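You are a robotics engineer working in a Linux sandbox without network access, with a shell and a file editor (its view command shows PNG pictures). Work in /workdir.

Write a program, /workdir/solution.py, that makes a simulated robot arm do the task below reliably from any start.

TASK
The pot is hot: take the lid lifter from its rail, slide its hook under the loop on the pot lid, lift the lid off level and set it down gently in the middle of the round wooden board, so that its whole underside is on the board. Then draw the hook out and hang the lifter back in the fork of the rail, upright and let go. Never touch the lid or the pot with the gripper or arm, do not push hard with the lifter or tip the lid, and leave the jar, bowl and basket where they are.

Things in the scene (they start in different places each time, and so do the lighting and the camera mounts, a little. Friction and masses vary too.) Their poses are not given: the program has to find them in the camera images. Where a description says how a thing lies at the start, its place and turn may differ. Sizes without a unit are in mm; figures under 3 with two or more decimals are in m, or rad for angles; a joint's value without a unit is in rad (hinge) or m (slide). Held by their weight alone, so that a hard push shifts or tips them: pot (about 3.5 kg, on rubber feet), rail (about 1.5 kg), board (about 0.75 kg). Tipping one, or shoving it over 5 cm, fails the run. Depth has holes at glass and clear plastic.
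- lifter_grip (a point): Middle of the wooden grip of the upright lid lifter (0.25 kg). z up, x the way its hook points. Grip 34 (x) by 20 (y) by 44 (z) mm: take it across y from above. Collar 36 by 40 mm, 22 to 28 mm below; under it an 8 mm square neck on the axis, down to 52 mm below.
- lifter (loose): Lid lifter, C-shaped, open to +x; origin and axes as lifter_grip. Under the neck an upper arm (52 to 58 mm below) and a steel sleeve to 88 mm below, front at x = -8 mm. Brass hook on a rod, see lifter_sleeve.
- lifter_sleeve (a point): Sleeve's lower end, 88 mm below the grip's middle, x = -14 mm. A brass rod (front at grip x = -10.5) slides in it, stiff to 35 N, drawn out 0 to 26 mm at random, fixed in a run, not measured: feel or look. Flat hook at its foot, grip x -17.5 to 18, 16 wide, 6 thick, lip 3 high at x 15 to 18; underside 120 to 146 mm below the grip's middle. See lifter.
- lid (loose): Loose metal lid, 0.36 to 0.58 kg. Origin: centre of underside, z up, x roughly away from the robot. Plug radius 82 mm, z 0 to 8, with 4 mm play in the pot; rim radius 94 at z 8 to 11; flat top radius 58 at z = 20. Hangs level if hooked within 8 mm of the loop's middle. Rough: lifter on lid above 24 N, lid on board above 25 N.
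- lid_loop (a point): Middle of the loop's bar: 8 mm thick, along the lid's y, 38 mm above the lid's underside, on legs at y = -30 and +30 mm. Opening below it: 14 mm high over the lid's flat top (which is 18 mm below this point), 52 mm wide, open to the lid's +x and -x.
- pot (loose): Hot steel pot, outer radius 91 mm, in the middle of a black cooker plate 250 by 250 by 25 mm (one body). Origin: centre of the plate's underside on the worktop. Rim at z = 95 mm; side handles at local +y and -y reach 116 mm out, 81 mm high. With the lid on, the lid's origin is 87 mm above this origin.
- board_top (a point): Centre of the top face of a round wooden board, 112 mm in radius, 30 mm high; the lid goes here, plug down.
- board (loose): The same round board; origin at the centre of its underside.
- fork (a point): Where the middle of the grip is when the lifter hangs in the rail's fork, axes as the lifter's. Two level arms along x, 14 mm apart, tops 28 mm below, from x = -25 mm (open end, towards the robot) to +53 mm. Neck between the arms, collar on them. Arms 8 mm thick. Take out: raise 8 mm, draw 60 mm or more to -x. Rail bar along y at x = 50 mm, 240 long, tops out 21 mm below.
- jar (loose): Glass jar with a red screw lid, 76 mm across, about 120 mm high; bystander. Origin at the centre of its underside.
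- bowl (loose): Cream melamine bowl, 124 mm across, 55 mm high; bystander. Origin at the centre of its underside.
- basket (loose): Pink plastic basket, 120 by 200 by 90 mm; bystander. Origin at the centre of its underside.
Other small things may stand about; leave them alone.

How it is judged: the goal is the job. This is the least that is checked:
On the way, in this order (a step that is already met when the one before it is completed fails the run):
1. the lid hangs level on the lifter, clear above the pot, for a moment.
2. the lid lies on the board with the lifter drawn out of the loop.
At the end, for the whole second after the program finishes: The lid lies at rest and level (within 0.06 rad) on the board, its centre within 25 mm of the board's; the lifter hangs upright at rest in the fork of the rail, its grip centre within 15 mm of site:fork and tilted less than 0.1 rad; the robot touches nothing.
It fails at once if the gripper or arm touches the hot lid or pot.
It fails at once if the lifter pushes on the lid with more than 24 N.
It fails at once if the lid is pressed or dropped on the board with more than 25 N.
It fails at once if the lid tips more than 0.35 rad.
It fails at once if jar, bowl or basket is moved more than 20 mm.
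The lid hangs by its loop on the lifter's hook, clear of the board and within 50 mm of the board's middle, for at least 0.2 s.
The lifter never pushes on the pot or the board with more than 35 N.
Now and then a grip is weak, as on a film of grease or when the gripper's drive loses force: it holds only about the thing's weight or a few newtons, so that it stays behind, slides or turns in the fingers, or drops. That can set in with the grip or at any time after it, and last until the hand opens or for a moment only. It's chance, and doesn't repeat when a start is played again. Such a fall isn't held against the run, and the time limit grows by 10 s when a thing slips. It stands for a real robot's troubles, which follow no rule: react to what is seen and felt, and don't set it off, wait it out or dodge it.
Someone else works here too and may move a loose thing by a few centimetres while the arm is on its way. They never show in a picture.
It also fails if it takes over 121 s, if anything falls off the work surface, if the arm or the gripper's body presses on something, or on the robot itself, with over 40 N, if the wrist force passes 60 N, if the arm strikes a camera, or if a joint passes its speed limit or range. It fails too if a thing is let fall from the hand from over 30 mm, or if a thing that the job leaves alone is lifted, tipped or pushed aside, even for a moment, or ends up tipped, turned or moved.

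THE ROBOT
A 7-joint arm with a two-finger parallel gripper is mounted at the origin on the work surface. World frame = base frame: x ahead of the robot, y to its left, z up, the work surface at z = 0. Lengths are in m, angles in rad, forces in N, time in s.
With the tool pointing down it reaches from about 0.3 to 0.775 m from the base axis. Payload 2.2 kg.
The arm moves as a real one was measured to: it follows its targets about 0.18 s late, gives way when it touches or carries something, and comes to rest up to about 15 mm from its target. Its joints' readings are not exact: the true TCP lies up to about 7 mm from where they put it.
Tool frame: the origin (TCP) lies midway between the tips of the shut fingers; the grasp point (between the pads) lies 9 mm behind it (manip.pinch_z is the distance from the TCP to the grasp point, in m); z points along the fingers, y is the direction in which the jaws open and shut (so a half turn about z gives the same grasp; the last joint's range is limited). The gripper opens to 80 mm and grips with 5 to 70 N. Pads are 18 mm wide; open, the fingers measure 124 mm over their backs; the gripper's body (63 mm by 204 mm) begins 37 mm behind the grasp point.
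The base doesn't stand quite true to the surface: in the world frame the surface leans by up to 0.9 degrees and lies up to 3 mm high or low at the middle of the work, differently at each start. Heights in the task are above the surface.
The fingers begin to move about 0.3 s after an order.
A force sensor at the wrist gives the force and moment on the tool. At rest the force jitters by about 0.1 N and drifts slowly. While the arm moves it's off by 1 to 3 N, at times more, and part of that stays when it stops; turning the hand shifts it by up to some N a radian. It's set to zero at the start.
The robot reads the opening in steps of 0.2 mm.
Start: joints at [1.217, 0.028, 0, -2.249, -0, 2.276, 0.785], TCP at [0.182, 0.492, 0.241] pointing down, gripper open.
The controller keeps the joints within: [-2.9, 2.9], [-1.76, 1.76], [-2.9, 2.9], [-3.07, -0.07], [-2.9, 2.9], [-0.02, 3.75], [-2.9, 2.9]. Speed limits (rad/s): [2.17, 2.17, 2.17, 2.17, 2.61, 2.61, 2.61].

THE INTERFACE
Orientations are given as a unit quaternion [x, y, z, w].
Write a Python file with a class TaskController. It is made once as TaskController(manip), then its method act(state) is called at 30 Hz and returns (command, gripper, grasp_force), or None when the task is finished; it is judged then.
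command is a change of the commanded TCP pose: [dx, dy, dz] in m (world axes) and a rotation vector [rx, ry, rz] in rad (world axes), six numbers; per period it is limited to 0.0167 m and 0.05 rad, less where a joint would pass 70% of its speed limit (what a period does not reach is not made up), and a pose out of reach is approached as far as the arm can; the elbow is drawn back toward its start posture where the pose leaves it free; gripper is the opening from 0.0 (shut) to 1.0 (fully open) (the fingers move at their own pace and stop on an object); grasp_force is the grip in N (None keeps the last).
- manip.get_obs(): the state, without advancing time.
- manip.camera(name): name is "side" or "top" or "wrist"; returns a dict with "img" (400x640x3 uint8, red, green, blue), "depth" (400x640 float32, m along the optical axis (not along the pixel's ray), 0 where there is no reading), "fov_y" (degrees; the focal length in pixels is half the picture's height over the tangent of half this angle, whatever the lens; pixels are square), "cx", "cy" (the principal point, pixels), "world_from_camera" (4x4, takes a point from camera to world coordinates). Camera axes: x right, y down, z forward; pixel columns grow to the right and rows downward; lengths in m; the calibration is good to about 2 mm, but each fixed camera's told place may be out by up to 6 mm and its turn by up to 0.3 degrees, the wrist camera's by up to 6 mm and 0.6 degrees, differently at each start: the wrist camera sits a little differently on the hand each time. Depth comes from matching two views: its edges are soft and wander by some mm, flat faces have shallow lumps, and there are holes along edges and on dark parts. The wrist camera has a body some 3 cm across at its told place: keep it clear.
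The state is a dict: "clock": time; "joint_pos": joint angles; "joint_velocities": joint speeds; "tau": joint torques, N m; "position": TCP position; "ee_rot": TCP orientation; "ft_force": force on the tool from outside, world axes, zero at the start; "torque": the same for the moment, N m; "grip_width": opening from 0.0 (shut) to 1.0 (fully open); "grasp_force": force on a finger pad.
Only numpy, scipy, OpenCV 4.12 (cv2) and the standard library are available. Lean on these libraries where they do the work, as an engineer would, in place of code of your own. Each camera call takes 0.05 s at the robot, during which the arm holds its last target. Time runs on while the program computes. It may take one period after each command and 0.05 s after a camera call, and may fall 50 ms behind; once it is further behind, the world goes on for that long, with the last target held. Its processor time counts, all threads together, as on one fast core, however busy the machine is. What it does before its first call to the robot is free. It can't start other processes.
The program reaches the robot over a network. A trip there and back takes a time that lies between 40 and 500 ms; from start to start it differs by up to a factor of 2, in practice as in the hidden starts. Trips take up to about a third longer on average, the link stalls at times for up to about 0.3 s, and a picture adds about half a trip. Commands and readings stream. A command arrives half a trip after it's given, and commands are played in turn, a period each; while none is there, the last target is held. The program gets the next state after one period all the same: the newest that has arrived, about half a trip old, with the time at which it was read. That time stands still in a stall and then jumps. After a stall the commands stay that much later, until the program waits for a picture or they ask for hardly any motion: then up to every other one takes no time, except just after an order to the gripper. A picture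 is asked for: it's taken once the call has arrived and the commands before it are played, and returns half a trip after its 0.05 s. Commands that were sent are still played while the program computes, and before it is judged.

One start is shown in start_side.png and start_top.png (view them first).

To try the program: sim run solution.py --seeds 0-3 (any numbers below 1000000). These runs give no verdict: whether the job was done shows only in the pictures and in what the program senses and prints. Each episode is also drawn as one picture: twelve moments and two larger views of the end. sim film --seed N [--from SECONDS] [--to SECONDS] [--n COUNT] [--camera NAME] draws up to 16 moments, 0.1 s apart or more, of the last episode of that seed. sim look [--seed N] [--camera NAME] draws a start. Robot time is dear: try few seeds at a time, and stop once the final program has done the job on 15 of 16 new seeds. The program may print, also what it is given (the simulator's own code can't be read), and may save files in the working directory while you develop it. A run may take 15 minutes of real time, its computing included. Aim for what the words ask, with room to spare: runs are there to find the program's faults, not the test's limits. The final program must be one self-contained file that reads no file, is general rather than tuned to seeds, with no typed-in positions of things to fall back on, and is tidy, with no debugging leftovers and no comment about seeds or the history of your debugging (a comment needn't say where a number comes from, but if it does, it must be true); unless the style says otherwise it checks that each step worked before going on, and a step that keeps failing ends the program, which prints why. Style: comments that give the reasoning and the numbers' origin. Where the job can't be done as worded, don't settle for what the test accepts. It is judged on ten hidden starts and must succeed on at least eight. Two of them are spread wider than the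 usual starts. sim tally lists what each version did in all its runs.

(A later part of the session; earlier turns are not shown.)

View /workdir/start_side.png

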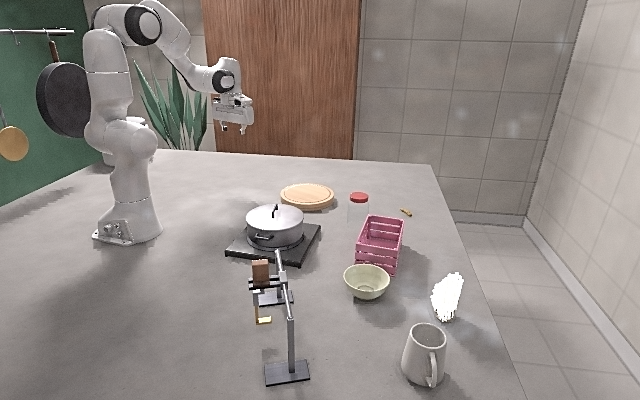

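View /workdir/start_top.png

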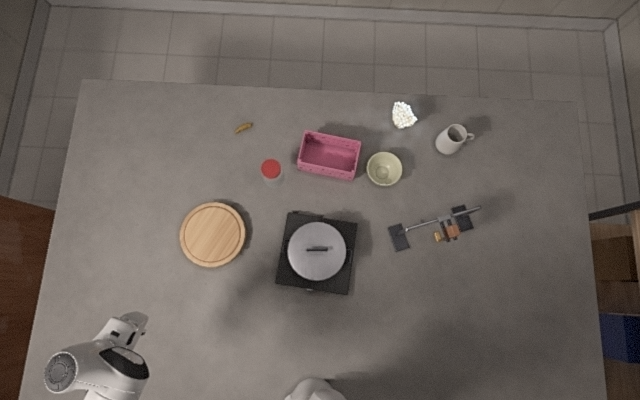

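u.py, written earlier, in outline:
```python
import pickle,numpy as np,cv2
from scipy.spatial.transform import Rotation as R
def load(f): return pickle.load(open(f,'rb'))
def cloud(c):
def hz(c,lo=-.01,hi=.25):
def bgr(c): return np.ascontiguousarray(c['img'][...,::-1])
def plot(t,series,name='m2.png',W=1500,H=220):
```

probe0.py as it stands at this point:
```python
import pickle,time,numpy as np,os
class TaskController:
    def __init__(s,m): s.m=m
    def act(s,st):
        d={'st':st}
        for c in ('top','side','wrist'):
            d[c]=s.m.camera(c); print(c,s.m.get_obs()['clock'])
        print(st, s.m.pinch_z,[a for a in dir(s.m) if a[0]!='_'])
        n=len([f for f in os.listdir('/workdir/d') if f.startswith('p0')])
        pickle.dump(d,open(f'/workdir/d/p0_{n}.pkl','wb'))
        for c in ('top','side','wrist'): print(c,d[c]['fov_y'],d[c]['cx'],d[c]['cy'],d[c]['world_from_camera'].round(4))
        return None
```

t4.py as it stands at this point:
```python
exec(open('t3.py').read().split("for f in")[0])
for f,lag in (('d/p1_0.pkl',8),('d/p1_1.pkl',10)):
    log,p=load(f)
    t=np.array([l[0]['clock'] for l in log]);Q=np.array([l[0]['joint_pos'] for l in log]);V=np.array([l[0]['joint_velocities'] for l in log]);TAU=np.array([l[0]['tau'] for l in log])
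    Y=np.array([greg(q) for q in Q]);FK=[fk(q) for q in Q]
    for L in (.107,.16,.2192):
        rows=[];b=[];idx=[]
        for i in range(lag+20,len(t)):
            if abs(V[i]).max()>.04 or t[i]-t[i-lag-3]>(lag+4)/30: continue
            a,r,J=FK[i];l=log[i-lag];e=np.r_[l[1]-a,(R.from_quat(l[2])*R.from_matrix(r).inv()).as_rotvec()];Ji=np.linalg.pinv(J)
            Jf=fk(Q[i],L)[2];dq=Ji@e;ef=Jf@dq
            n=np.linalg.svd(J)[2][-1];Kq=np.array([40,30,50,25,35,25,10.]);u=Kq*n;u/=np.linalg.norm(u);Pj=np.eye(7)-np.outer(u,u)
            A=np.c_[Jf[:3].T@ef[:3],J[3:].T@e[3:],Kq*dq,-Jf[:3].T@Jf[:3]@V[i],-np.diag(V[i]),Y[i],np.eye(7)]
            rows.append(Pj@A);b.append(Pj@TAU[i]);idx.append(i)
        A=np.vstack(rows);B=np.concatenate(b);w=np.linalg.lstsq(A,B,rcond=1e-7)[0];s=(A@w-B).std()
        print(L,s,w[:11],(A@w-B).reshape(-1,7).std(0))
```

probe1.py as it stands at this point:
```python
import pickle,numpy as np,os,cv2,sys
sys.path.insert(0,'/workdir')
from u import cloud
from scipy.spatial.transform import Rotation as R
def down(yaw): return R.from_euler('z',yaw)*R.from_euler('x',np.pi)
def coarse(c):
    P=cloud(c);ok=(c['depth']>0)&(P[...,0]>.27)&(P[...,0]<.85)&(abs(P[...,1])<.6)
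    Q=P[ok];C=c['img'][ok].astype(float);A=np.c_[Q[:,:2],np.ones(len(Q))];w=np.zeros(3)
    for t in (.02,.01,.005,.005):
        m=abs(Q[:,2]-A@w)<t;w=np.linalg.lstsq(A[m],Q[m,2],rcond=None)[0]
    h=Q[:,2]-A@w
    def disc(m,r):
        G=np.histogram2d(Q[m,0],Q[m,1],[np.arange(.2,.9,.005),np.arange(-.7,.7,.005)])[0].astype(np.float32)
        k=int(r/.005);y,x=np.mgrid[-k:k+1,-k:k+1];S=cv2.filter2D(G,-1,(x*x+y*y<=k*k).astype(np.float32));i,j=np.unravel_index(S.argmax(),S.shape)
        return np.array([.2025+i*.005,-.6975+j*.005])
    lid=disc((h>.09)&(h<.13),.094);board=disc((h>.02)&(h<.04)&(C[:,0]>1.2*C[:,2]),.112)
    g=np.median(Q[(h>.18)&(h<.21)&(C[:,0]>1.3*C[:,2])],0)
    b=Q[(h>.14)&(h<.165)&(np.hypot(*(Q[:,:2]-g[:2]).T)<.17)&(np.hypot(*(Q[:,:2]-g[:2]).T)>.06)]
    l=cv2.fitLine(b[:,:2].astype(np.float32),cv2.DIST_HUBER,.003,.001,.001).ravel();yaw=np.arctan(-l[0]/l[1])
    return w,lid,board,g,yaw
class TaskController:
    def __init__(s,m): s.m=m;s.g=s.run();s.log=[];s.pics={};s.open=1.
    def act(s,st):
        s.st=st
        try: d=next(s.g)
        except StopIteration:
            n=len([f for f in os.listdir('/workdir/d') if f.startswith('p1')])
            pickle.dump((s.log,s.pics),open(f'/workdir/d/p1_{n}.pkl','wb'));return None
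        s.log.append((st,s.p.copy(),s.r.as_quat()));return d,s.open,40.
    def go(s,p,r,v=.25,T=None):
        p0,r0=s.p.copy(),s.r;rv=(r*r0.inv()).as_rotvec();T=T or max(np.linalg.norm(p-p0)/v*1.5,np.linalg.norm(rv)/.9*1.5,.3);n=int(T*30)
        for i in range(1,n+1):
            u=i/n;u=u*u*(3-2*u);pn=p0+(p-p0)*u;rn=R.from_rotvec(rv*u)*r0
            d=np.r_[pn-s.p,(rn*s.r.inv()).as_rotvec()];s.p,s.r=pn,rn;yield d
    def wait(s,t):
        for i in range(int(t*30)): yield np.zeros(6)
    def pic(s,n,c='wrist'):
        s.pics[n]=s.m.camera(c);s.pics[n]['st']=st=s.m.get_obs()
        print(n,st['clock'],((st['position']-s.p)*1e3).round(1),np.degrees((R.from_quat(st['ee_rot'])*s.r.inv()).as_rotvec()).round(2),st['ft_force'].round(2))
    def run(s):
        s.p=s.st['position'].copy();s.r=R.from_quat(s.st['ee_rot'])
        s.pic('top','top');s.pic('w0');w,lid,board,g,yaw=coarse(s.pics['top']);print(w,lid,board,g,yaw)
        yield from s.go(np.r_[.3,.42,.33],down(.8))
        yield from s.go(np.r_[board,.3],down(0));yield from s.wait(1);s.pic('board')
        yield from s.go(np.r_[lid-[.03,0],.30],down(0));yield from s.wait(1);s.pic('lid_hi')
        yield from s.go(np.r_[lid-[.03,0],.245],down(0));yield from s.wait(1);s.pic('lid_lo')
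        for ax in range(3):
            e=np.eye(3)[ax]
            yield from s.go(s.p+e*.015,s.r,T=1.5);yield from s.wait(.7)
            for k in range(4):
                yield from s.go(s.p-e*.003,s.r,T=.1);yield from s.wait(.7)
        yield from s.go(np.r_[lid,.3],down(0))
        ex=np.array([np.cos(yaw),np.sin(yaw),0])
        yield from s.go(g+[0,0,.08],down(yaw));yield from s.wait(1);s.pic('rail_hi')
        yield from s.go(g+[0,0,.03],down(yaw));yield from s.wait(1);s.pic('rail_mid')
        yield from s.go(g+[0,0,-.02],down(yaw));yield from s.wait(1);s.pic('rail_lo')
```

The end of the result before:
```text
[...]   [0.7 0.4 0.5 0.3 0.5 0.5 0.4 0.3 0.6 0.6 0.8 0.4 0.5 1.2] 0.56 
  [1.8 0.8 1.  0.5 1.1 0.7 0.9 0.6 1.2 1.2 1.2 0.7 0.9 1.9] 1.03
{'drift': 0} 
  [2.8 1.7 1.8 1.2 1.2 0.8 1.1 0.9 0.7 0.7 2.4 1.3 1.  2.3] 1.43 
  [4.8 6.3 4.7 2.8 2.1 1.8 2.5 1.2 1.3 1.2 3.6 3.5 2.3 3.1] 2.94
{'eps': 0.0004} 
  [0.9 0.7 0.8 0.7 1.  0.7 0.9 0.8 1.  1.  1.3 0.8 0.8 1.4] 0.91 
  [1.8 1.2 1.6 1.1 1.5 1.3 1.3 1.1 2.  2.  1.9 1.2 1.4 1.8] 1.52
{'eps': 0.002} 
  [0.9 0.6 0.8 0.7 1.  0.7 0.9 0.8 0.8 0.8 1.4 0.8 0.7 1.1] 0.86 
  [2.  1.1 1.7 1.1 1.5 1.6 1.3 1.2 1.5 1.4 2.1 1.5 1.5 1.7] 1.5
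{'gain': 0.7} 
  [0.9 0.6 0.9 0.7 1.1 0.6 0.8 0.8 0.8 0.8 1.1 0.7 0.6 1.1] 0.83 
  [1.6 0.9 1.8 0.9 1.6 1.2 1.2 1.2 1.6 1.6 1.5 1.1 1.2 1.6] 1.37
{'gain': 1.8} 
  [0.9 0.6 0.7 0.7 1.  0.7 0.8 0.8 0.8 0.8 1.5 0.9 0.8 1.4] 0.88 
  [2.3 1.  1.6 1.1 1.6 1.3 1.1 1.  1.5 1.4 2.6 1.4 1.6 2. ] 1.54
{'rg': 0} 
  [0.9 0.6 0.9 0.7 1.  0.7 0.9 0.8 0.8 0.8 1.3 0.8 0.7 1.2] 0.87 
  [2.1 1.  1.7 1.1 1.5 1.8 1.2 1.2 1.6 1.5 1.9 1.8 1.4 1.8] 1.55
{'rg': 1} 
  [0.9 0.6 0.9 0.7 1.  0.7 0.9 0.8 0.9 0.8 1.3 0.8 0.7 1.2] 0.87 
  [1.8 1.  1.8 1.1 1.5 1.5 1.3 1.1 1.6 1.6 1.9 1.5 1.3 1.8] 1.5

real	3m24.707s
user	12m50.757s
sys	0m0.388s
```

```bash
cd /workdir; cat > t6.py <<'E'
from u import *
def scat(Ps,lim,S=6):
    # three orthographic scatter views, mm
    out=[]
    for a,b in ((1,0),(0,2),(1,2)):
        im=np.full((int((lim[b][1]-lim[b][0])*S),int((lim[a][1]-lim[a][0])*S),3),255,np.uint8)
        for k in range(int(lim[a][0]/10)*10,lim[a][1],10): x=int((k-lim[a][0])*S);cv2.line(im,(x,0),(x,9999),(210,)*3);cv2.putText(im,str(k),(x,10),0,.35,(0,0,0))
        for k in range(int(lim[b][0]/10)*10,lim[b][1],10): y=int((lim[b][1]-k)*S);cv2.line(im,(0,y),(9999,y),(210,)*3);cv2.putText(im,str(k),(0,y),0,.35,(0,0,0))
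        for P,c in zip(Ps,[(0,0,255),(0,150,0),(255,0,0),(0,0,0)]):
            P=P*1e3;m=np.all([(P[:,i]>lim[i][0])&(P[:,i]<lim[i][1]-.01) for i in range(3)],0);P=P[m]
            im[((lim[b][1]-P[:,b])*S).astype(int).clip(0,im.shape[0]-1),((P[:,a]-lim[a][0])*S).astype(int)]=c
        out.append(im)
    H=max(o.shape[0] for o in out)
    return np.hstack([np.pad(o,((0,H-o.shape[0]),(0,5),(0,0))) for o in out])
if __name__=='__main__':
    ims=[]
    for n in range(3):
        d=load(f'd/p0_{n}.pkl');c=d['wrist'];s=d['st'];L=(cloud(c)-s['position'])@R.from_quat(s['ee_rot']).as_matrix()
        m=(c['depth']>0)&(c['depth']<.15);L=L[m]*[1,-1,-1]
        ims.append(scat([L],[(-20,20),(-62,62),(-8,36)],5))
    log,p=load('d/p1_0.pkl');c=p['rail_mid'];s=c['st'];L=((cloud(c)-s['position'])@R.from_quat(s['ee_rot']).as_matrix())[c['depth']>0]*[1,-1,-1]
    cv2.imwrite('m.png',np.vstack(ims));cv2.imwrite('m2.png',scat([L],[(-30,70),(-60,30),(-100,-10)],6))
E
python3 t6.py
```

View /workdir/m.png

View /workdir/m2.png

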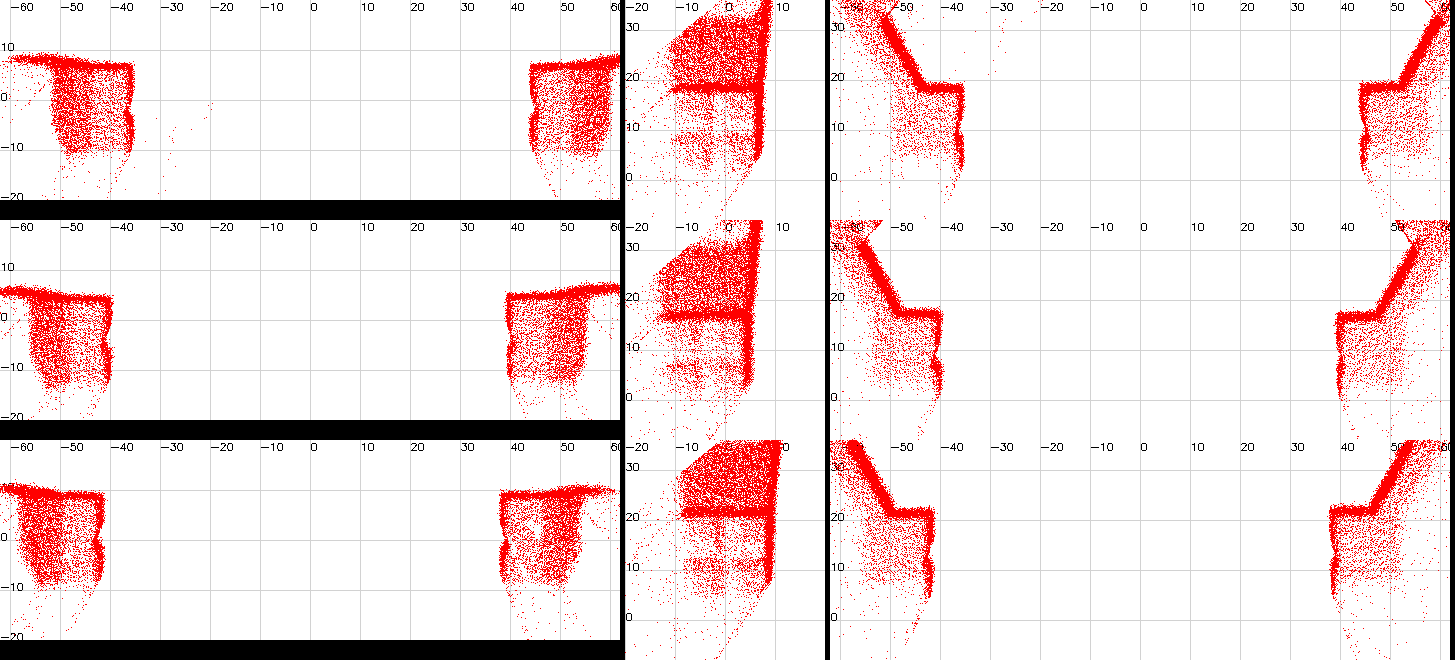

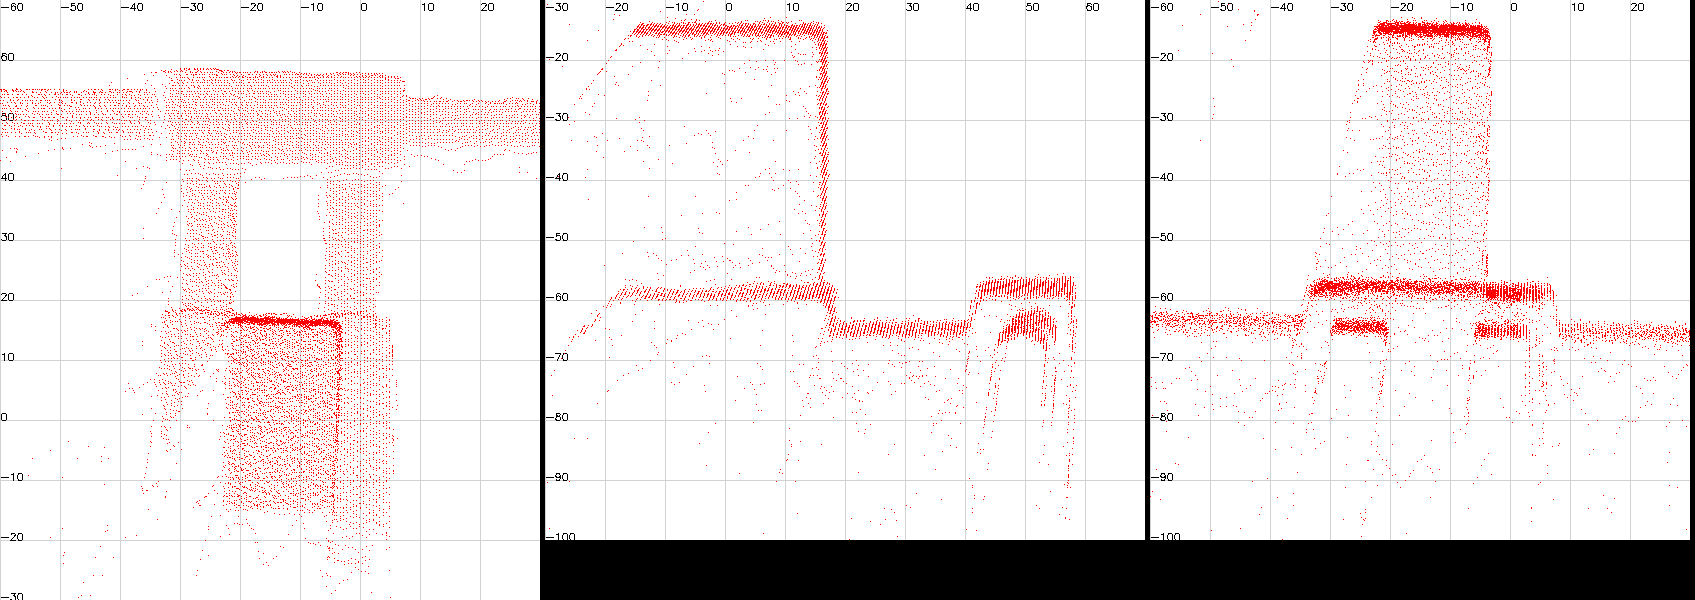

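```bash
cd /workdir; cat > solution.py <<'E'
"""Move the hot lid from the pot to the board with the lid lifter, then hang the lifter up.

The top camera only tells the arm where to look. Everything that needs millimetres is measured
with the wrist camera just before it is needed, with the lifter and its target in one picture,
so that errors of the camera mount and of the joint readings cancel and a thing that someone
has moved is found again. Poses are 4x4 matrices; lengths are in m. Sizes of things are the
task's unless a comment says otherwise.
"""
from collections import deque

import cv2
import numpy as np
from scipy import ndimage
from scipy.optimize import least_squares
from scipy.spatial.transform import Rotation

DT = 1 / 30
UP = np.array([0., 0., 1.])
# The "hand" frame is the tool frame turned over, so that it has the held lifter's axes.
FLIP = np.diag([1., -1., -1.])

GRIP_HALF = np.array([.017, .010, .022])
HOOK_TIP, HOOK_THICK = .018, .006
LID_TOP, LID_RADIUS, BAR_OVER_TOP = .020, .094, .018
BOARD_RADIUS, BOARD_HEIGHT = .112, .030
LIFTER_WEIGHT = .25 * 9.81
LID_WEIGHT = .47 * 9.81     # middle of the range; the servo's integrator takes up the rest

# Fingertips 14 mm below the grip's middle: 8 mm clear of the collar, and the gripper's body
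# 10 mm clear of the grip's top.
TCP_ON_GRIP = -.014
GRIP_FORCE = 65.
# Hook and lip are 9 mm high in a 14 mm opening. Rubbing on the lid does less harm than
# catching the bar, so the hook goes a little below the middle.
HOOK_GAP = .002
HOOK_STANDOFF = .031        # the hook's tip is 9 mm short of the bar, its heel on the flat top
HOOK_HELD = .0075           # hook's underside over the lid's top when the bar bears on it: 14 - 6
FORK_RAISE, FORK_STANDOFF = .008, .065


class Failure(Exception):
    """A step cannot be completed; the message says why."""


# ---------------------------------------------------------------- geometry

def pose(position, rotation=np.eye(3)):
    T = np.eye(4)
    T[:3, :3], T[:3, 3] = rotation, position
    return T


def shift(x=0., y=0., z=0.):
    return pose([x, y, z])


def turn(rotvec):
    return Rotation.from_rotvec(rotvec).as_matrix()


def axes(yaw, normal=UP):
    z = normal / np.linalg.norm(normal)
    y = np.cross(z, [np.cos(yaw), np.sin(yaw), 0.])
    y /= np.linalg.norm(y)
    return np.column_stack([np.cross(y, z), y, z])


def local(T, points):
    return (points - T[:3, 3]) @ T[:3, :3]


def twist(A, B):
    """Translation and rotation vector, in world axes, that take pose B to pose A."""
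    return np.r_[A[:3, 3] - B[:3, 3], Rotation.from_matrix(A[:3, :3] @ B[:3, :3].T).as_rotvec()]


def displaced(T, by):
    return pose(T[:3, 3] + by[:3], turn(by[3:]) @ T[:3, :3])


def at_height(T, z):
    return pose([T[0, 3], T[1, 3], z], T[:3, :3])


def distance(A, B):
    return np.linalg.norm(A[:3, 3] - B[:3, 3])


def hand_pose(state):
    return pose(state["position"], Rotation.from_quat(state["ee_rot"]).as_matrix() @ FLIP)


# ---------------------------------------------------------------- perception

def need(condition, what):
    if not condition:
        raise Failure(f"cannot see {what}")


def between(values, low, high):
    return (values > low) & (values < high)


def midrange(values):
    return np.percentile(values, [3, 97]).mean()


def mode(values, width):
    """Middle of the densest band of the given width."""
    v = np.sort(values)
    ends = np.searchsorted(v, v + width)
    first = np.argmax(ends - np.arange(len(v)))
    return np.median(v[first:ends[first]])


class View:
    """A picture as world points, each marked if its colour is warm (wood or brass)."""

    def __init__(self, shot, hand, mount_error=np.zeros(3)):
        depth = shot["depth"]
        focal = depth.shape[0] / 2 / np.tan(np.radians(shot["fov_y"]) / 2)
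        v, u = np.nonzero(depth)
        d = depth[v, u]
        T = shot["world_from_camera"]
        rays = np.column_stack([(u - shot["cx"]) * d / focal, (v - shot["cy"]) * d / focal, d])
        self.points = rays @ T[:3, :3].T + T[:3, 3] - hand[:3, :3] @ mount_error
        red, _, blue = shot["img"][v, u].T
        self.warm = red > 1.3 * blue + 4.
        self.hand = hand


def fit_plane(points, height, bands):
    """Plane z = a x + b y + c through the points near `height`, in ever narrower bands."""
    A = np.column_stack([points[:, :2], np.ones(len(points))])
    plane = np.array([0., 0., height])
    for band in bands:
        near = np.abs(points[:, 2] - A @ plane) < band
        need(near.sum() > 50, "a flat face where one is expected")
        plane = np.linalg.lstsq(A[near], points[near, 2], rcond=None)[0]
    return plane


def plane_z(plane, points):
    return points[..., :2] @ plane[:2] + plane[2]


def plane_normal(plane):
    return np.array([-plane[0], -plane[1], 1.])


def footprint(xy, cell):
    """Occupancy grid of points, with the place of its first cell's centre."""
    origin = xy.min(0) - 4 * cell
    index = np.rint((xy - origin) / cell).astype(int)
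    grid = np.zeros(index.max(0) + 5, np.uint8)
    grid[tuple(index.T)] = 1
    return grid, origin


def find_disc(xy, radius, what):
    """Centre of the disc that the points cover best."""
    need(len(xy) > 200, what)
    cell = .005
    grid, origin = footprint(xy, cell)
    size = 2 * round(radius / cell) + 1
    disc = cv2.getStructuringElement(cv2.MORPH_ELLIPSE, (size, size)).astype(np.float32)
    cover = cv2.filter2D(grid.astype(np.float32), -1, disc / disc.sum(), borderType=cv2.BORDER_CONSTANT)
    need(cover.max() > .35, what)
    return origin + cell * np.argwhere(cover > cover.max() - .01).mean(0)


def find_bar(xy, what):
    """Yaw of the normal (pointing away from the robot) and a point of the longest 12 mm strip."""
    need(len(xy) > 40, what)
    grid, origin = footprint(xy, .003)
    cells = origin + .003 * np.argwhere(grid)
    strips = []
    for yaw in np.arange(-1.3, 1.3, .02):
        x = cells @ [np.cos(yaw), np.sin(yaw)]
        middle = mode(x, .012)
        strips.append((np.sum(np.abs(x - middle) < .007), yaw, middle))
    _, yaw, middle = max(strips)
    for _ in range(2):
        strip = xy[np.abs(xy @ [np.cos(yaw), np.sin(yaw)] - middle) < .010]
        dx, dy, *point = cv2.fitLine(strip.astype(np.float32), cv2.DIST_L2, 0, 1e-4, 1e-4).ravel().astype(float)
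        yaw = np.arctan2(-dx * np.sign(dy), abs(dy))
        middle = np.dot(point, [np.cos(yaw), np.sin(yaw)])
    return yaw, np.array(point)


class Survey:
    """Where things are to about 15 mm, from the top camera."""

    def __init__(self, view):
        P = view.points
        reach = between(np.hypot(P[:, 0], P[:, 1]), .25, .92) & (P[:, 0] > .15)
        P, warm = P[reach], view.warm[reach]
        self.table = fit_plane(P[::3], 0., (.02, .01, .005))
        h = P[:, 2] - plane_z(self.table, P)

        # The lid's top is 98 to 107 mm up; no other flat thing of its size is near that height.
        xy = find_disc(P[between(h, .088, .132), :2], LID_RADIUS, "the lid")
        self.lid = pose([*xy, plane_z(self.table, xy) + .087 + LID_TOP])
        xy = find_disc(P[between(h, .02, .04) & warm, :2], BOARD_RADIUS, "the board")
        self.board = np.array([*xy, plane_z(self.table, xy) + BOARD_HEIGHT])

        # The grip is the only wood higher than the jar.
        wood = P[between(h, .14, .30) & warm]
        need(len(wood) > 10, "the lifter")
        grip = np.median(wood[wood[:, 2] > np.percentile(wood[:, 2], 80) - .010], axis=0) - .020 * UP
        near = between(np.linalg.norm(P[:, :2] - grip[:2], axis=1), .04, .15)
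        yaw, _ = find_bar(P[near & between(P[:, 2] - grip[2], -.045, -.012), :2], "the rail")
        self.fork = pose(grip, axes(yaw))
        self.things = P[between(h, .02, .2) & (np.linalg.norm(P[:, :2] - grip[:2], axis=1) > .03)]

    def clear_height(self, a, b, radius):
        """Height 25 mm over all that lies near the way from a to b, or may be moved 50 mm into it."""
        way = b[:2] - a[:2]
        offset = self.things[:, :2] - a[:2]
        along = np.clip(offset @ way / (way @ way + 1e-9), 0, 1)
        near = np.linalg.norm(offset - np.outer(along, way), axis=1) < radius + .05
        tops = np.sort(np.r_[np.zeros(5), self.things[near, 2]])
        return tops[-5] + .025


def mount_error(view):
    """How far the wrist camera sees the open fingers' 18 mm pads from where they are."""
    P = local(view.hand, view.points)
    P = P[between(P[:, 2], -.005, .028) & (np.abs(P[:, 0]) < .02) & (np.abs(P[:, 1]) < .06)]
    need(len(P) > 1000, "the fingers")
    front, top = mode(P[:, 0], .0015), mode(P[:, 2], .0015)
    inner = P[(P[:, 0] < front - .002) & (P[:, 2] < top - .002), 1]
    middle = (mode(inner[inner > 0], .0015) + mode(inner[inner < 0], .0015)) / 2
    return np.array([front - .009, middle, top - .018])


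def away_from_hand(view):
    """The points that are not on the fingers or on a held lifter."""
    P = local(view.hand, view.points)
    fingers = (P[:, 2] > -.012) & (P[:, 0] < .025)
    lifter = (P[:, 2] > -.17) & (np.abs(P[:, 1]) < .026) & between(P[:, 0], -.035, .025)
    return ~fingers, ~lifter


def find_fork(view, guess, holding):
    """Pose that the lifter has when it hangs in the fork."""
    no_fingers, no_lifter = away_from_hand(view)
    P = view.points[no_fingers & no_lifter if holding else no_fingers]
    table = fit_plane(P[::20], mode(P[::20, 2], .01), (.012, .005, .003))
    P = P[between(P[:, 2] - guess[2, 3], -.048, -.005) & (np.linalg.norm(P[:, :2] - guess[:2, 3], axis=1) < .17)]
    yaw, point = find_bar(P[:, :2], "the rail")
    bar = pose([*point, guess[2, 3]], axes(yaw, plane_normal(table)))
    P = local(bar, P)
    # The fork hangs on a block, in the pictures 16 by 40 mm and 5 mm higher than the round bar.
    on_bar = P[np.abs(P[:, 0]) < .012]
    block = on_bar[on_bar[:, 2] > np.percentile(on_bar[:, 2], 97) - .003]
    block = block[np.abs(block[:, 1] - np.median(block[:, 1])) < .024]
    need(len(block) > 60 and .030 < np.ptp(block[:, 1]) < .049, "the fork")
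    return bar @ shift(midrange(block[:, 0]) - .050, midrange(block[:, 1]), np.median(block[:, 2]) + .021)


def box_distance(points, half):
    excess = np.abs(points) - half
    return np.linalg.norm(np.maximum(excess, 0), axis=1) + np.minimum(excess.max(1), 0)


def find_hanging_lifter(view, fork):
    """Pose of the lifter in the fork, where it is free to slide and turn a little."""
    P = local(fork, view.points[view.warm])
    P = P[between(P[:, 2], -.012, .035) & (np.abs(P[:, 1]) < .03) & (np.abs(P[:, 0]) < .06)]
    need(len(P) > 100, "the lifter in the fork")
    top = P[P[:, 2] > np.percentile(P[:, 2], 90) - .003]
    start = [midrange(top[:, 0]), midrange(top[:, 1]), np.median(top[:, 2]) - GRIP_HALF[2], 0.]
    P = P[::len(P) // 1000 + 1]
    fit = least_squares(lambda v: box_distance(local(pose(v[:3], axes(v[3])), P), GRIP_HALF),
                        start, loss="cauchy", f_scale=.0007, x_scale=[1, 1, 1, 50], max_nfev=15).x
    return fork @ pose([fit[0], start[1], fit[2]], axes(fit[3]))


def find_held_grip(view):
    """Pose of the grip in the hand. The pads leave it free only in x, z and pitch."""
    P = local(view.hand, view.points[view.warm])
    P = P[(np.abs(P[:, 1]) < .007) & (np.abs(P[:, 0]) < .045) & between(P[:, 2], -.045, .05)]
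    need(len(P) > 300, "the lifter in the hand")
    P = P[::len(P) // 800 + 1] * [1, 0, 1]

    def grip(v):
        return pose([v[0], 0, v[1]], turn([0, v[2], 0]))

    # The corner between the top and the front gives the start; the fit finds the rest.
    corner = P[np.argsort(P[:, 0] + P[:, 2])[-5]]
    start = [corner[0] - GRIP_HALF[0], corner[2] - GRIP_HALF[2], 0.]
    fit = least_squares(lambda v: box_distance(local(grip(v), P), GRIP_HALF), start,
                        loss="soft_l1", f_scale=.0005, x_scale=[1, 1, 40], max_nfev=20)
    need(np.median(np.abs(fit.fun)) < .001, "the lifter in the hand")
    return grip(fit.x)


def find_hook(view, grip):
    """Pose in the hand of the hook: on its underside, on the grip's axis."""
    P = local(view.hand @ grip, view.points[view.warm])
    P = P[between(P[:, 2], -.147, -.107) & (np.abs(P[:, 1]) < .016) & between(P[:, 0], -.016, .028)]
    need(len(P) > 100, "the hook")
    top = mode(P[:, 2], .002)
    P = P[between(P[:, 2] - top, -.003, .005)]
    return grip @ shift(np.percentile(P[:, 0], 98) - HOOK_TIP + .0005, midrange(P[:, 1]), top - HOOK_THICK)


def find_lid(view, guess):
    """Pose of the middle of the lid's flat top, with y along the loop's bar."""
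    P = view.points[~view.warm]
    P = local(guess, P[np.linalg.norm(P[:, :2] - guess[:2, 3], axis=1) < .16])
    P = P[between(P[:, 2], -.028, .040)]
    centre = find_disc(P[::3, :2], LID_RADIUS, "the lid")
    P = P[np.linalg.norm(P[:, :2] - centre, axis=1) < .052]
    need(len(P) > 1000, "the lid")
    top = fit_plane(P, np.median(P[:, 2]), (.010, .004, .002))
    bar = P[between(P[:, 2] - plane_z(top, P), .016, .026)]
    yaw, point = find_bar(bar[:, :2], "the loop")
    T = pose([*point, plane_z(top, point)], axes(yaw, plane_normal(top)))
    bar = local(T, bar)
    bar = bar[np.abs(bar[:, 0]) < .007]
    need(.055 < np.ptp(bar[:, 1]) < .085, "the loop")
    return guess @ T @ shift(midrange(bar[:, 0]), midrange(bar[:, 1]))


def find_board(view, guess):
    """Centre of the board's top. The hanging lid may hide much of it, so only its edge is used."""
    P = view.points
    near = np.linalg.norm(P[:, :2] - guess[:2], axis=1) < BOARD_RADIUS + .08
    wood = P[near & view.warm & (np.abs(P[:, 2] - guess[2]) < .018)]
    need(len(wood) > 300, "the board")
    top = fit_plane(wood[::3], mode(wood[::3, 2], .004), (.006, .003))
    h = P[:, 2] - plane_z(top, P)
    # Edge: the cells of the top that lie next to something lower, not next to the lid's shadow.
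    grid, origin = footprint(P[near & view.warm & (np.abs(h) < .004), :2], .002)
    lower = np.rint((P[near & between(h, -.04, -.006), :2] - origin) / .002).astype(int)
    lower = lower[np.all((lower >= 0) & (lower < grid.shape), axis=1)]
    beside = np.zeros_like(grid)
    beside[tuple(lower.T)] = 1
    grid = ndimage.binary_closing(grid, iterations=2)
    edge = grid & ~ndimage.binary_erosion(grid) & ndimage.binary_dilation(beside, iterations=2)
    edge = origin + .002 * np.argwhere(edge)
    need(len(edge) > 40, "the board's edge")
    centre = guess[:2]
    for scale in (.02, .002):
        fit = least_squares(lambda c: np.linalg.norm(edge - c, axis=1) - (BOARD_RADIUS - .001), centre,
                            loss="cauchy", f_scale=scale)
        centre = fit.x
    need(np.sum(np.abs(fit.fun) < .003) > 40, "the board's edge")
    return np.array([*centre, plane_z(top, centre)])


# ---------------------------------------------------------------- arm

class Servo:
    """Makes the hand follow `target` to about a millimetre.

    The arm is soft and its joints stick, which leaves it up to 7 mm from a plain command. So the
    command leads the target by the give of the arm under the joints' sliding friction and the
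    load, and a slow integrator removes what is left. The link lengths are the Franka Panda's;
    stiffness and friction were fitted to this arm's logged joint torques.
    """
    LINKS = [(0, .333, 0), (0, 0, -np.pi / 2), (0, .316, np.pi / 2), (.0825, 0, np.pi / 2),
             (-.0825, .384, -np.pi / 2), (0, 0, np.pi / 2), (.088, 0, np.pi / 2)]
    FLANGE = .107
    K_JOINT = np.diag([40., 30, 50, 25, 35, 25, 10])
    K_FLANGE = np.array([400., 400, 400, 15, 15, 15])
    SLIDE_UP = np.array([.9, .65, .4, 1., 1.17, .52, .34])
    SLIDE_DOWN = -np.array([.7, 1.58, .7, 1.43, .73, .39, .71])
    # Making up for more than the friction would set the arm hunting.
    SHARE = np.array([.8, .93, .8, .93, .93, .93, .93])
    ELBOW_RATE = .45        # 1/s, at which the arm's own controller draws joint 3 back to zero

    def __init__(self, state):
        self.target = hand_pose(state)
        self.commanded = self.target.copy()
        self.point = np.eye(4)      # the place in the hand whose position matters
        self.load = 0.
        self.free = True            # False in contact, where the integrator would only push
        self.history = deque([self.target] * 24, 24)
        self.sliding = np.zeros(7)
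        self.trim = np.zeros(6)

    def jacobians(self, joints, *points):
        """At the flange, and at each of the points."""
        T, frames = np.eye(4), []
        for (a, d, alpha), angle in zip(self.LINKS, joints):
            ca, sa, c, s = np.cos(alpha), np.sin(alpha), np.cos(angle), np.sin(angle)
            T = T @ np.array([[c, -s, 0, a], [s * ca, c * ca, -sa, -d * sa],
                              [s * sa, c * sa, ca, d * ca], [0, 0, 0, 1]])
            frames.append(T)
        z, origin = np.array(frames)[:, :3, 2], np.array(frames)[:, :3, 3]
        return [np.vstack([np.cross(z, p - origin).T, z.T]) for p in (origin[-1] + self.FLANGE * z[-1], *points)]

    def command(self, state):
        hand, joints = hand_pose(state), state["joint_pos"]
        point = hand @ self.point
        J_flange, J_hand, J = self.jacobians(joints, hand[:3, 3], point[:3, 3])
        inverse = np.linalg.pinv(J)
        step = twist(self.target @ self.point, self.history[-1] @ self.point)
        self.history.append(self.target)

        # Readings and arm are late by an unknown time, so the error is taken to the nearest of
        # the recent targets, and only while they move slowly.
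        recent = np.array(self.history) @ self.point
        correction = np.zeros(6)
        if distance(recent[0], recent[-1]) > .045:
            self.trim *= .97
        elif self.free:
            nearest = np.argmin(np.linalg.norm(recent[:-4, :3, 3] - point[:3, 3], axis=1))
            error = twist(recent[nearest], point)
            slack = np.repeat([.0003, .002], 3)
            limit = np.repeat([.005, .02], 3)
            correction = DT * np.repeat([1., .4], 3) * np.clip(error - np.clip(error, -slack, slack), -limit, limit)
            self.trim = np.clip(self.trim + correction, -3 * limit, 3 * limit)

        # Each joint's friction turns round over 1 mrad of its wanted motion.
        elbow = (np.eye(7) - inverse @ J)[:, 2] * -joints[2] * self.ELBOW_RATE * DT
        self.sliding = np.clip(self.sliding + (inverse @ (step + correction) + elbow) / .001, -1, 1)
        torque = ((self.SLIDE_UP + self.SLIDE_DOWN) / 2 + J[2] * self.load
                  + self.SHARE * self.sliding * (self.SLIDE_UP - self.SLIDE_DOWN) / 2)
        stiffness = J_flange.T * self.K_FLANGE @ J_flange + self.K_JOINT
        lead = J_hand @ (np.linalg.solve(stiffness, torque) + inverse @ self.trim)

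        # Kept inside the robot's limits for a period, so that `commanded` stays true.
        command = twist(displaced(self.target, lead), self.commanded)
        command /= max(1., np.linalg.norm(command[:3]) / .015, np.linalg.norm(command[3:]) / .035)
        self.commanded = displaced(self.commanded, command)
        return command


# ---------------------------------------------------------------- task

class TaskController:
    """The steps are generators: each `yield` lets one control period pass."""

    def __init__(self, manip):
        self.manip = manip
        self.state = self.servo = self.survey = None
        self.opening = 1.
        self.mount_error = np.zeros(3)
        self.forces = deque(maxlen=4)
        self.grip = self.hook = None        # poses in the hand
        self.lid = self.board = self.fork = None
        self.steps = self.job()

    def act(self, state):
        self.state = state
        self.forces.append(state["ft_force"])
        if self.servo is None:
            self.servo = Servo(state)
        try:
            next(self.steps)
        except StopIteration:
            return None
        except Failure as failure:
            self.say(f"giving up: {failure}")
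            return None
        return self.servo.command(self.state), self.opening, GRIP_FORCE

    def say(self, text):
        print(f"{self.state['clock']:6.1f} s  {text}")

    # ---- sensing and moving

    @property
    def force(self):
        return np.mean(self.forces, axis=0)

    @property
    def target(self):
        """Where the working point (grip or hook) has been sent."""
        return self.servo.target @ self.servo.point

    @property
    def actual(self):
        return hand_pose(self.state) @ self.servo.point

    def look(self, camera="wrist"):
        shot = self.manip.camera(camera)
        self.state = self.manip.get_obs()
        return View(shot, hand_pose(self.state), self.mount_error)

    def wait(self, seconds):
        for _ in range(round(seconds / DT)):
            yield

    def move(self, goal, speed, load=None, guard=None):
        """Take the working point to `goal` in a line; False if the force changed by over `guard` N."""
        start, force, load_before = self.target, self.force, self.servo.load
        to_hand = np.linalg.inv(self.servo.point)
        way = twist(goal, start)
        length = np.linalg.norm(way[:3])
        # A smoothstep peaks at 1.5 times its mean speed and accelerates at 6 length / time^2.
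        seconds = max(1.5 * length / speed, np.sqrt(6 * length / (3 * speed)), 1.5 * np.linalg.norm(way[3:]) / .8, .2)
        count = round(seconds / DT)
        for u in np.arange(1, count + 1) / count:
            part = u * u * (3 - 2 * u)
            self.servo.target = displaced(start, part * way) @ to_hand
            if load is not None:
                self.servo.load = load_before + part * (load - load_before)
            yield
            if guard and np.linalg.norm(self.force - force) > guard:
                self.servo.target = hand_pose(self.state)
                return False
        return True

    def settle(self, tolerance=.001, timeout=2.5):
        """Wait until the hand is at rest on its target, or for `timeout`."""
        seen = deque(maxlen=6)
        for _ in range(round(timeout / DT)):
            yield
            if not seen or self.state["clock"] > seen[-1][0]:
                seen.append((self.state["clock"], self.actual))
            if (len(seen) == seen.maxlen and distance(seen[0][1], seen[-1][1]) < .4 * tolerance
                    and distance(self.actual, self.target) < tolerance):
                return

    def go(self, goal, speed, tolerance=.001, **how):
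        arrived = yield from self.move(goal, speed, **how)
        yield from self.settle(tolerance)
        return arrived

    def travel(self, goal, height, speed=.35):
        """Rise to `height`, then go over to `goal` at no less than that."""
        if self.target[2, 3] < height - .005:
            yield from self.move(at_height(self.target, height), speed / 2)
        yield from self.go(at_height(goal, max(height, goal[2, 3])), speed, .003)

    def set_fingers(self, opening):
        self.opening = opening
        yield from self.wait(.6)
        widths = deque(maxlen=6)
        start = self.state["grip_width"]
        for _ in range(round(2.5 / DT)):
            yield
            width = self.state["grip_width"]
            widths.append(width)
            if abs(width - opening) < .02 or (len(widths) == 6 and np.ptp(widths) < .004 and abs(width - start) > .03):
                return

    def see_lifter(self, view):
        self.grip = find_held_grip(view)
        self.hook = find_hook(view, self.grip)
        self.say(f"grip {self.grip[:3,3]*1e3} pitch {self.grip[0,2]:.3f} hook {self.hook[:3,3]*1e3}")

    # ---- the job

    def job(self):
        self.survey = Survey(self.look("top"))
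        self.mount_error = mount_error(self.look())
        self.lid, self.board, self.fork = self.survey.lid, self.survey.board, self.survey.fork
        yield from self.take_lifter()
        yield from self.hook_lid()
        yield from self.lift_lid()
        yield from self.set_lid_down()
        yield from self.draw_hook_out()
        yield from self.hang_lifter()
        self.say("done")

    def take_lifter(self):
        yield from self.travel(self.fork @ shift(z=.08), self.fork[2, 3] + .08)
        view = self.look()
        self.fork = find_fork(view, self.fork, False)
        lifter = find_hanging_lifter(view, self.fork)
        yield from self.go(lifter @ shift(z=.035), .12, .002)
        view = self.look()
        self.fork = find_fork(view, self.fork, False)
        lifter = find_hanging_lifter(view, self.fork)
        self.say(f"lifter in fork {twist(lifter, self.fork)*1e3}")
        self.opening = .55
        yield from self.go(lifter @ shift(z=TCP_ON_GRIP), .08, .0015, guard=8.)
        self.servo.free = False
        yield from self.set_fingers(0.)
        self.say(f"width {self.state['grip_width']*80:.1f}")
        self.servo.point = self.grip = find_held_grip(self.look())
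        self.servo.free = True
        yield from self.go(self.fork @ shift(z=FORK_RAISE), .03, .002, load=LIFTER_WEIGHT)
        self.say(f"grip {find_held_grip(self.look())[:3,3]*1e3}")
        yield from self.go(self.fork @ shift(-FORK_STANDOFF, 0, FORK_RAISE), .08, .003, guard=8.)
        self.see_lifter(self.look())

    def hook_lid(self):
        self.servo.point = self.hook
        height = self.survey.clear_height(self.target[:3, 3], self.lid[:3, 3], .03)
        yield from self.travel(self.lid @ shift(-HOOK_STANDOFF, 0, .055), height)
        for z in (.010, HOOK_GAP):
            view = self.look()
            self.see_lifter(view)
            self.servo.point = self.hook
            self.lid = find_lid(view, self.lid)
            self.say(f"hook from lid {local(self.lid, self.actual[:3,3])*1e3}")
            yield from self.go(self.lid @ shift(-HOOK_STANDOFF, 0, z), .08 if z > .005 else .02)
        self.report()
        yield from self.go(self.lid @ shift(-.001, 0, HOOK_GAP), .03, guard=6.)
        self.report()

    def report(self):
        view = self.look()
        self.see_lifter(view)
        self.lid = find_lid(view, at_height(self.lid, self.actual[2, 3] - .004))
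        self.say(f"hook from lid {local(self.lid, (view.hand @ self.hook)[:3,3])*1e3} F {self.force} tilt {self.lid[:2,2]}")
        return view

    def lift_lid(self):
        yield from self.move(self.lid @ shift(-.001, 0, HOOK_HELD + .001), .02, load=LIFTER_WEIGHT + LID_WEIGHT)
        yield from self.go(self.target @ shift(z=.008), .03, .003)
        self.report()

    def set_lid_down(self):
        under = LID_TOP + HOOK_HELD
        height = self.survey.clear_height(self.target[:3, 3], self.board, LID_RADIUS) + under
        yield from self.travel(pose(self.board, self.target[:3, :3]), height, .2)
        self.lid = self.actual
        self.board = find_board(self.report(), self.board)
        self.say(f"board {self.board}")
        offset = np.linalg.inv(self.lid) @ self.actual
        rest = pose(self.board + LID_TOP * UP, self.target[:3, :3]) @ shift(offset[0, 3], offset[1, 3])
        yield from self.go(rest @ shift(z=HOOK_HELD + .012), .1, .002)
        self.lid = self.actual
        self.board = find_board(self.report(), self.board)
        self.say(f"board {self.board}")
        rest = pose(self.board + LID_TOP * UP, self.target[:3, :3]) @ shift(offset[0, 3], offset[1, 3])
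        yield from self.move(rest @ shift(z=HOOK_HELD), .02)
        yield from self.go(rest @ shift(z=HOOK_GAP + .001), .01, load=LIFTER_WEIGHT)
        self.report()

    def draw_hook_out(self):
        y = local(self.lid, self.actual[:3, 3])[1]
        yield from self.go(self.lid @ shift(-HOOK_STANDOFF - .003, y, HOOK_GAP), .04, .002, guard=6.)
        self.board = find_board(self.report(), self.board)
        self.say(f"lid from board {(self.lid[:3,3]-self.board)*1e3}")

    def hang_lifter(self):
        before = self.fork @ shift(-FORK_STANDOFF, 0, FORK_RAISE)
        height = self.survey.clear_height(self.target[:3, 3], before[:3, 3], .03) + self.grip[2, 3] - self.hook[2, 3]
        self.servo.point = self.grip
        yield from self.travel(before, height)
        for standoff, speed in ((FORK_STANDOFF - .01, .15), (0., .05)):
            view = self.look()
            self.see_lifter(view)
            self.servo.point = self.grip
            fork = find_fork(view, self.fork, True)
            self.say(f"fork change {twist(fork, self.fork)*1e3}")
            self.fork = fork
            yield from self.go(self.fork @ shift(-standoff, 0, FORK_RAISE), speed, guard=8.)
        self.servo.free = False
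        yield from self.go(self.fork @ shift(z=-.001), .02, .003, load=0.)
        self.say(f"F {self.force}")
        yield from self.set_fingers(.6)
        self.servo.free = True
        self.opening = 1.
        yield from self.go(self.target @ shift(z=.06), .12, .003)
        view = self.look()
        self.fork = find_fork(view, self.fork, False)
        self.say(f"lifter in fork {twist(find_hanging_lifter(view, self.fork), self.fork)*1e3}")
E
cat > dev.py <<'E'
import sys,os,pickle,traceback,time
sys.path.insert(0,'/workdir')
import numpy as np
np.set_printoptions(precision=3,suppress=True,linewidth=150)
exec(compile(open('/workdir/solution.py').read(),'solution.py','exec'))
Base=TaskController
class TaskController(Base):
    def __init__(s,m):
        super().__init__(m);s.log=[];s.pics=[];cam=m.camera
        class M:
            get_obs=staticmethod(m.get_obs)
            @staticmethod
            def camera(n):
                c=cam(n);s.pics.append(dict(c,st=m.get_obs(),name=n,me=s.mount_error,lid=s.lid,fork=s.fork,board=s.board));return c
        s.manip=M
    def act(s,st):
        try: r=super().act(st)
        except Exception: print(traceback.format_exc());r=None
        s.log.append((st,s.servo.target,s.servo.point,s.servo.commanded,s.servo.trim.copy(),s.opening))
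        if r is None or st['clock']>119 and not hasattr(s,'saved'):
            s.saved=1;n=f'/workdir/d/r_{int(time.time()*10)%10**6}.pkl';pickle.dump((s.log,s.pics),open(n,'wb'));print(n)
        return r
E
cat > t7.py <<'E'
from u import load
import numpy as np,time
from solution import *
np.set_printoptions(precision=4,suppress=True,linewidth=150)
for n in range(3):
    d=load(f'd/p0_{n}.pkl');H=hand_pose(d['st']);t=time.time();S=Survey(View(d['top'],H));print(S.lid[:3,3],S.board,S.fork[:3,3],S.fork[1,0],mount_error(View(d['wrist'],H)),time.time()-t,S.clear_height(S.lid[:3,3],S.board,.094),S.clear_height(S.lid[:3,3],S.fork[:3,3],.03))
for n in range(2):
    log,p=load(f'd/p1_{n}.pkl');V=lambda k,me=np.zeros(3):View(p[k],hand_pose(p[k]['st']),me)
    S=Survey(V('top'));me=mount_error(V('w0'));print(me)
    print('board',find_board(V('board',me),S.board),S.board)
    for k in('lid_hi','lid_lo'):t=time.time();T=find_lid(V(k,me),S.lid);print(k,T[:3,3],T[1,0],T[:3,2],time.time()-t)
    for k in('rail_hi','rail_mid','rail_lo'):t=time.time();v=V(k,me);T=find_fork(v,S.fork,False);print(k,T[:3,3],T[1,0],twist(find_hanging_lifter(v,T),T),time.time()-t)
E
OMP_NUM_THREADS=1 python3 t7.py
```

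```text
[0.5846 0.0647 0.1067] [0.5239 0.389  0.0316] [ 0.5841 -0.3393  0.1736] 0.019578235547284783 [-0.0022  0.0044  0.0005] 0.2687849998474121 0.14984392164019153 0.17801820711844382
[ 0.5726 -0.0317  0.1096] [0.538  0.4106 0.0376] [ 0.5286 -0.3484  0.1756] -0.26489045958478624 [-0.0044 -0.0003 -0.001 ] 0.19841980934143066 0.15560657668405428 0.1821814664925304
[ 0.4742 -0.0616  0.1113] [ 0.5821 -0.3601  0.0335] [0.5845 0.3782 0.1822] 0.3278510231870217 [-0.0001 -0.0017  0.0035] 0.15960454940795898 0.1546294701472389 0.186504521250317
[-0.0022  0.0043  0.0004]
board [0.5396 0.3819 0.0355] [0.5239 0.389  0.0316]
lid_hi [0.5942 0.0517 0.1116] 0.01071576262765675 [-0.0025  0.013   0.9999] 0.11634445190429688
lid_lo [0.5937 0.0531 0.1116] 0.014229217357248946 [-0.0018  0.0124  0.9999] 0.09360504150390625
rail_hi [ 0.5882 -0.3564  0.1828] 0.017422062998240877 [-0.0008 -0.0001  0.     -0.0001 -0.0002 -0.0098] 0.11211347579956055
rail_mid [ 0.5887 -0.3551  0.1827] 0.019226907299349623 [-0.0009 -0.0004 -0.0001  0.0001  0.0003  0.0126] 0.19791102409362793
rail_lo [ 0.5891 -0.3539  0.1827] 0.018749659934837116 [-0.0009 -0.0002 -0.0001  0.0001  0.0003  0.0141] 0.16397595405578613
[-0.0001 -0.0016  0.0035]
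board [ 0.5795 -0.3701  0.0358] [ 0.5821 -0.3601  0.0335]
lid_hi [ 0.4766 -0.0646  0.1136] -0.38477243822562834 [0.0026 0.0123 0.9999] 0.07086396217346191
lid_lo [ 0.4765 -0.0627  0.1138] -0.3831504993210306 [0.0019 0.0104 0.9999] 0.11577677726745605
rail_hi [0.5965 0.3811 0.1852] 0.32222003966418944 [-0.002  -0.      0.0003  0.0003 -0.0001 -0.0291] 0.14258146286010742
rail_mid [0.5956 0.3817 0.1853] 0.3230922837541814 [-0.0019  0.0002  0.0003 -0.0002  0.      0.0171] 0.14974331855773926
rail_lo [0.5947 0.3823 0.1855] 0.32488687019549367 [-0.002   0.0001  0.0002 -0.0001  0.      0.0076] 0.16683650016784668
```

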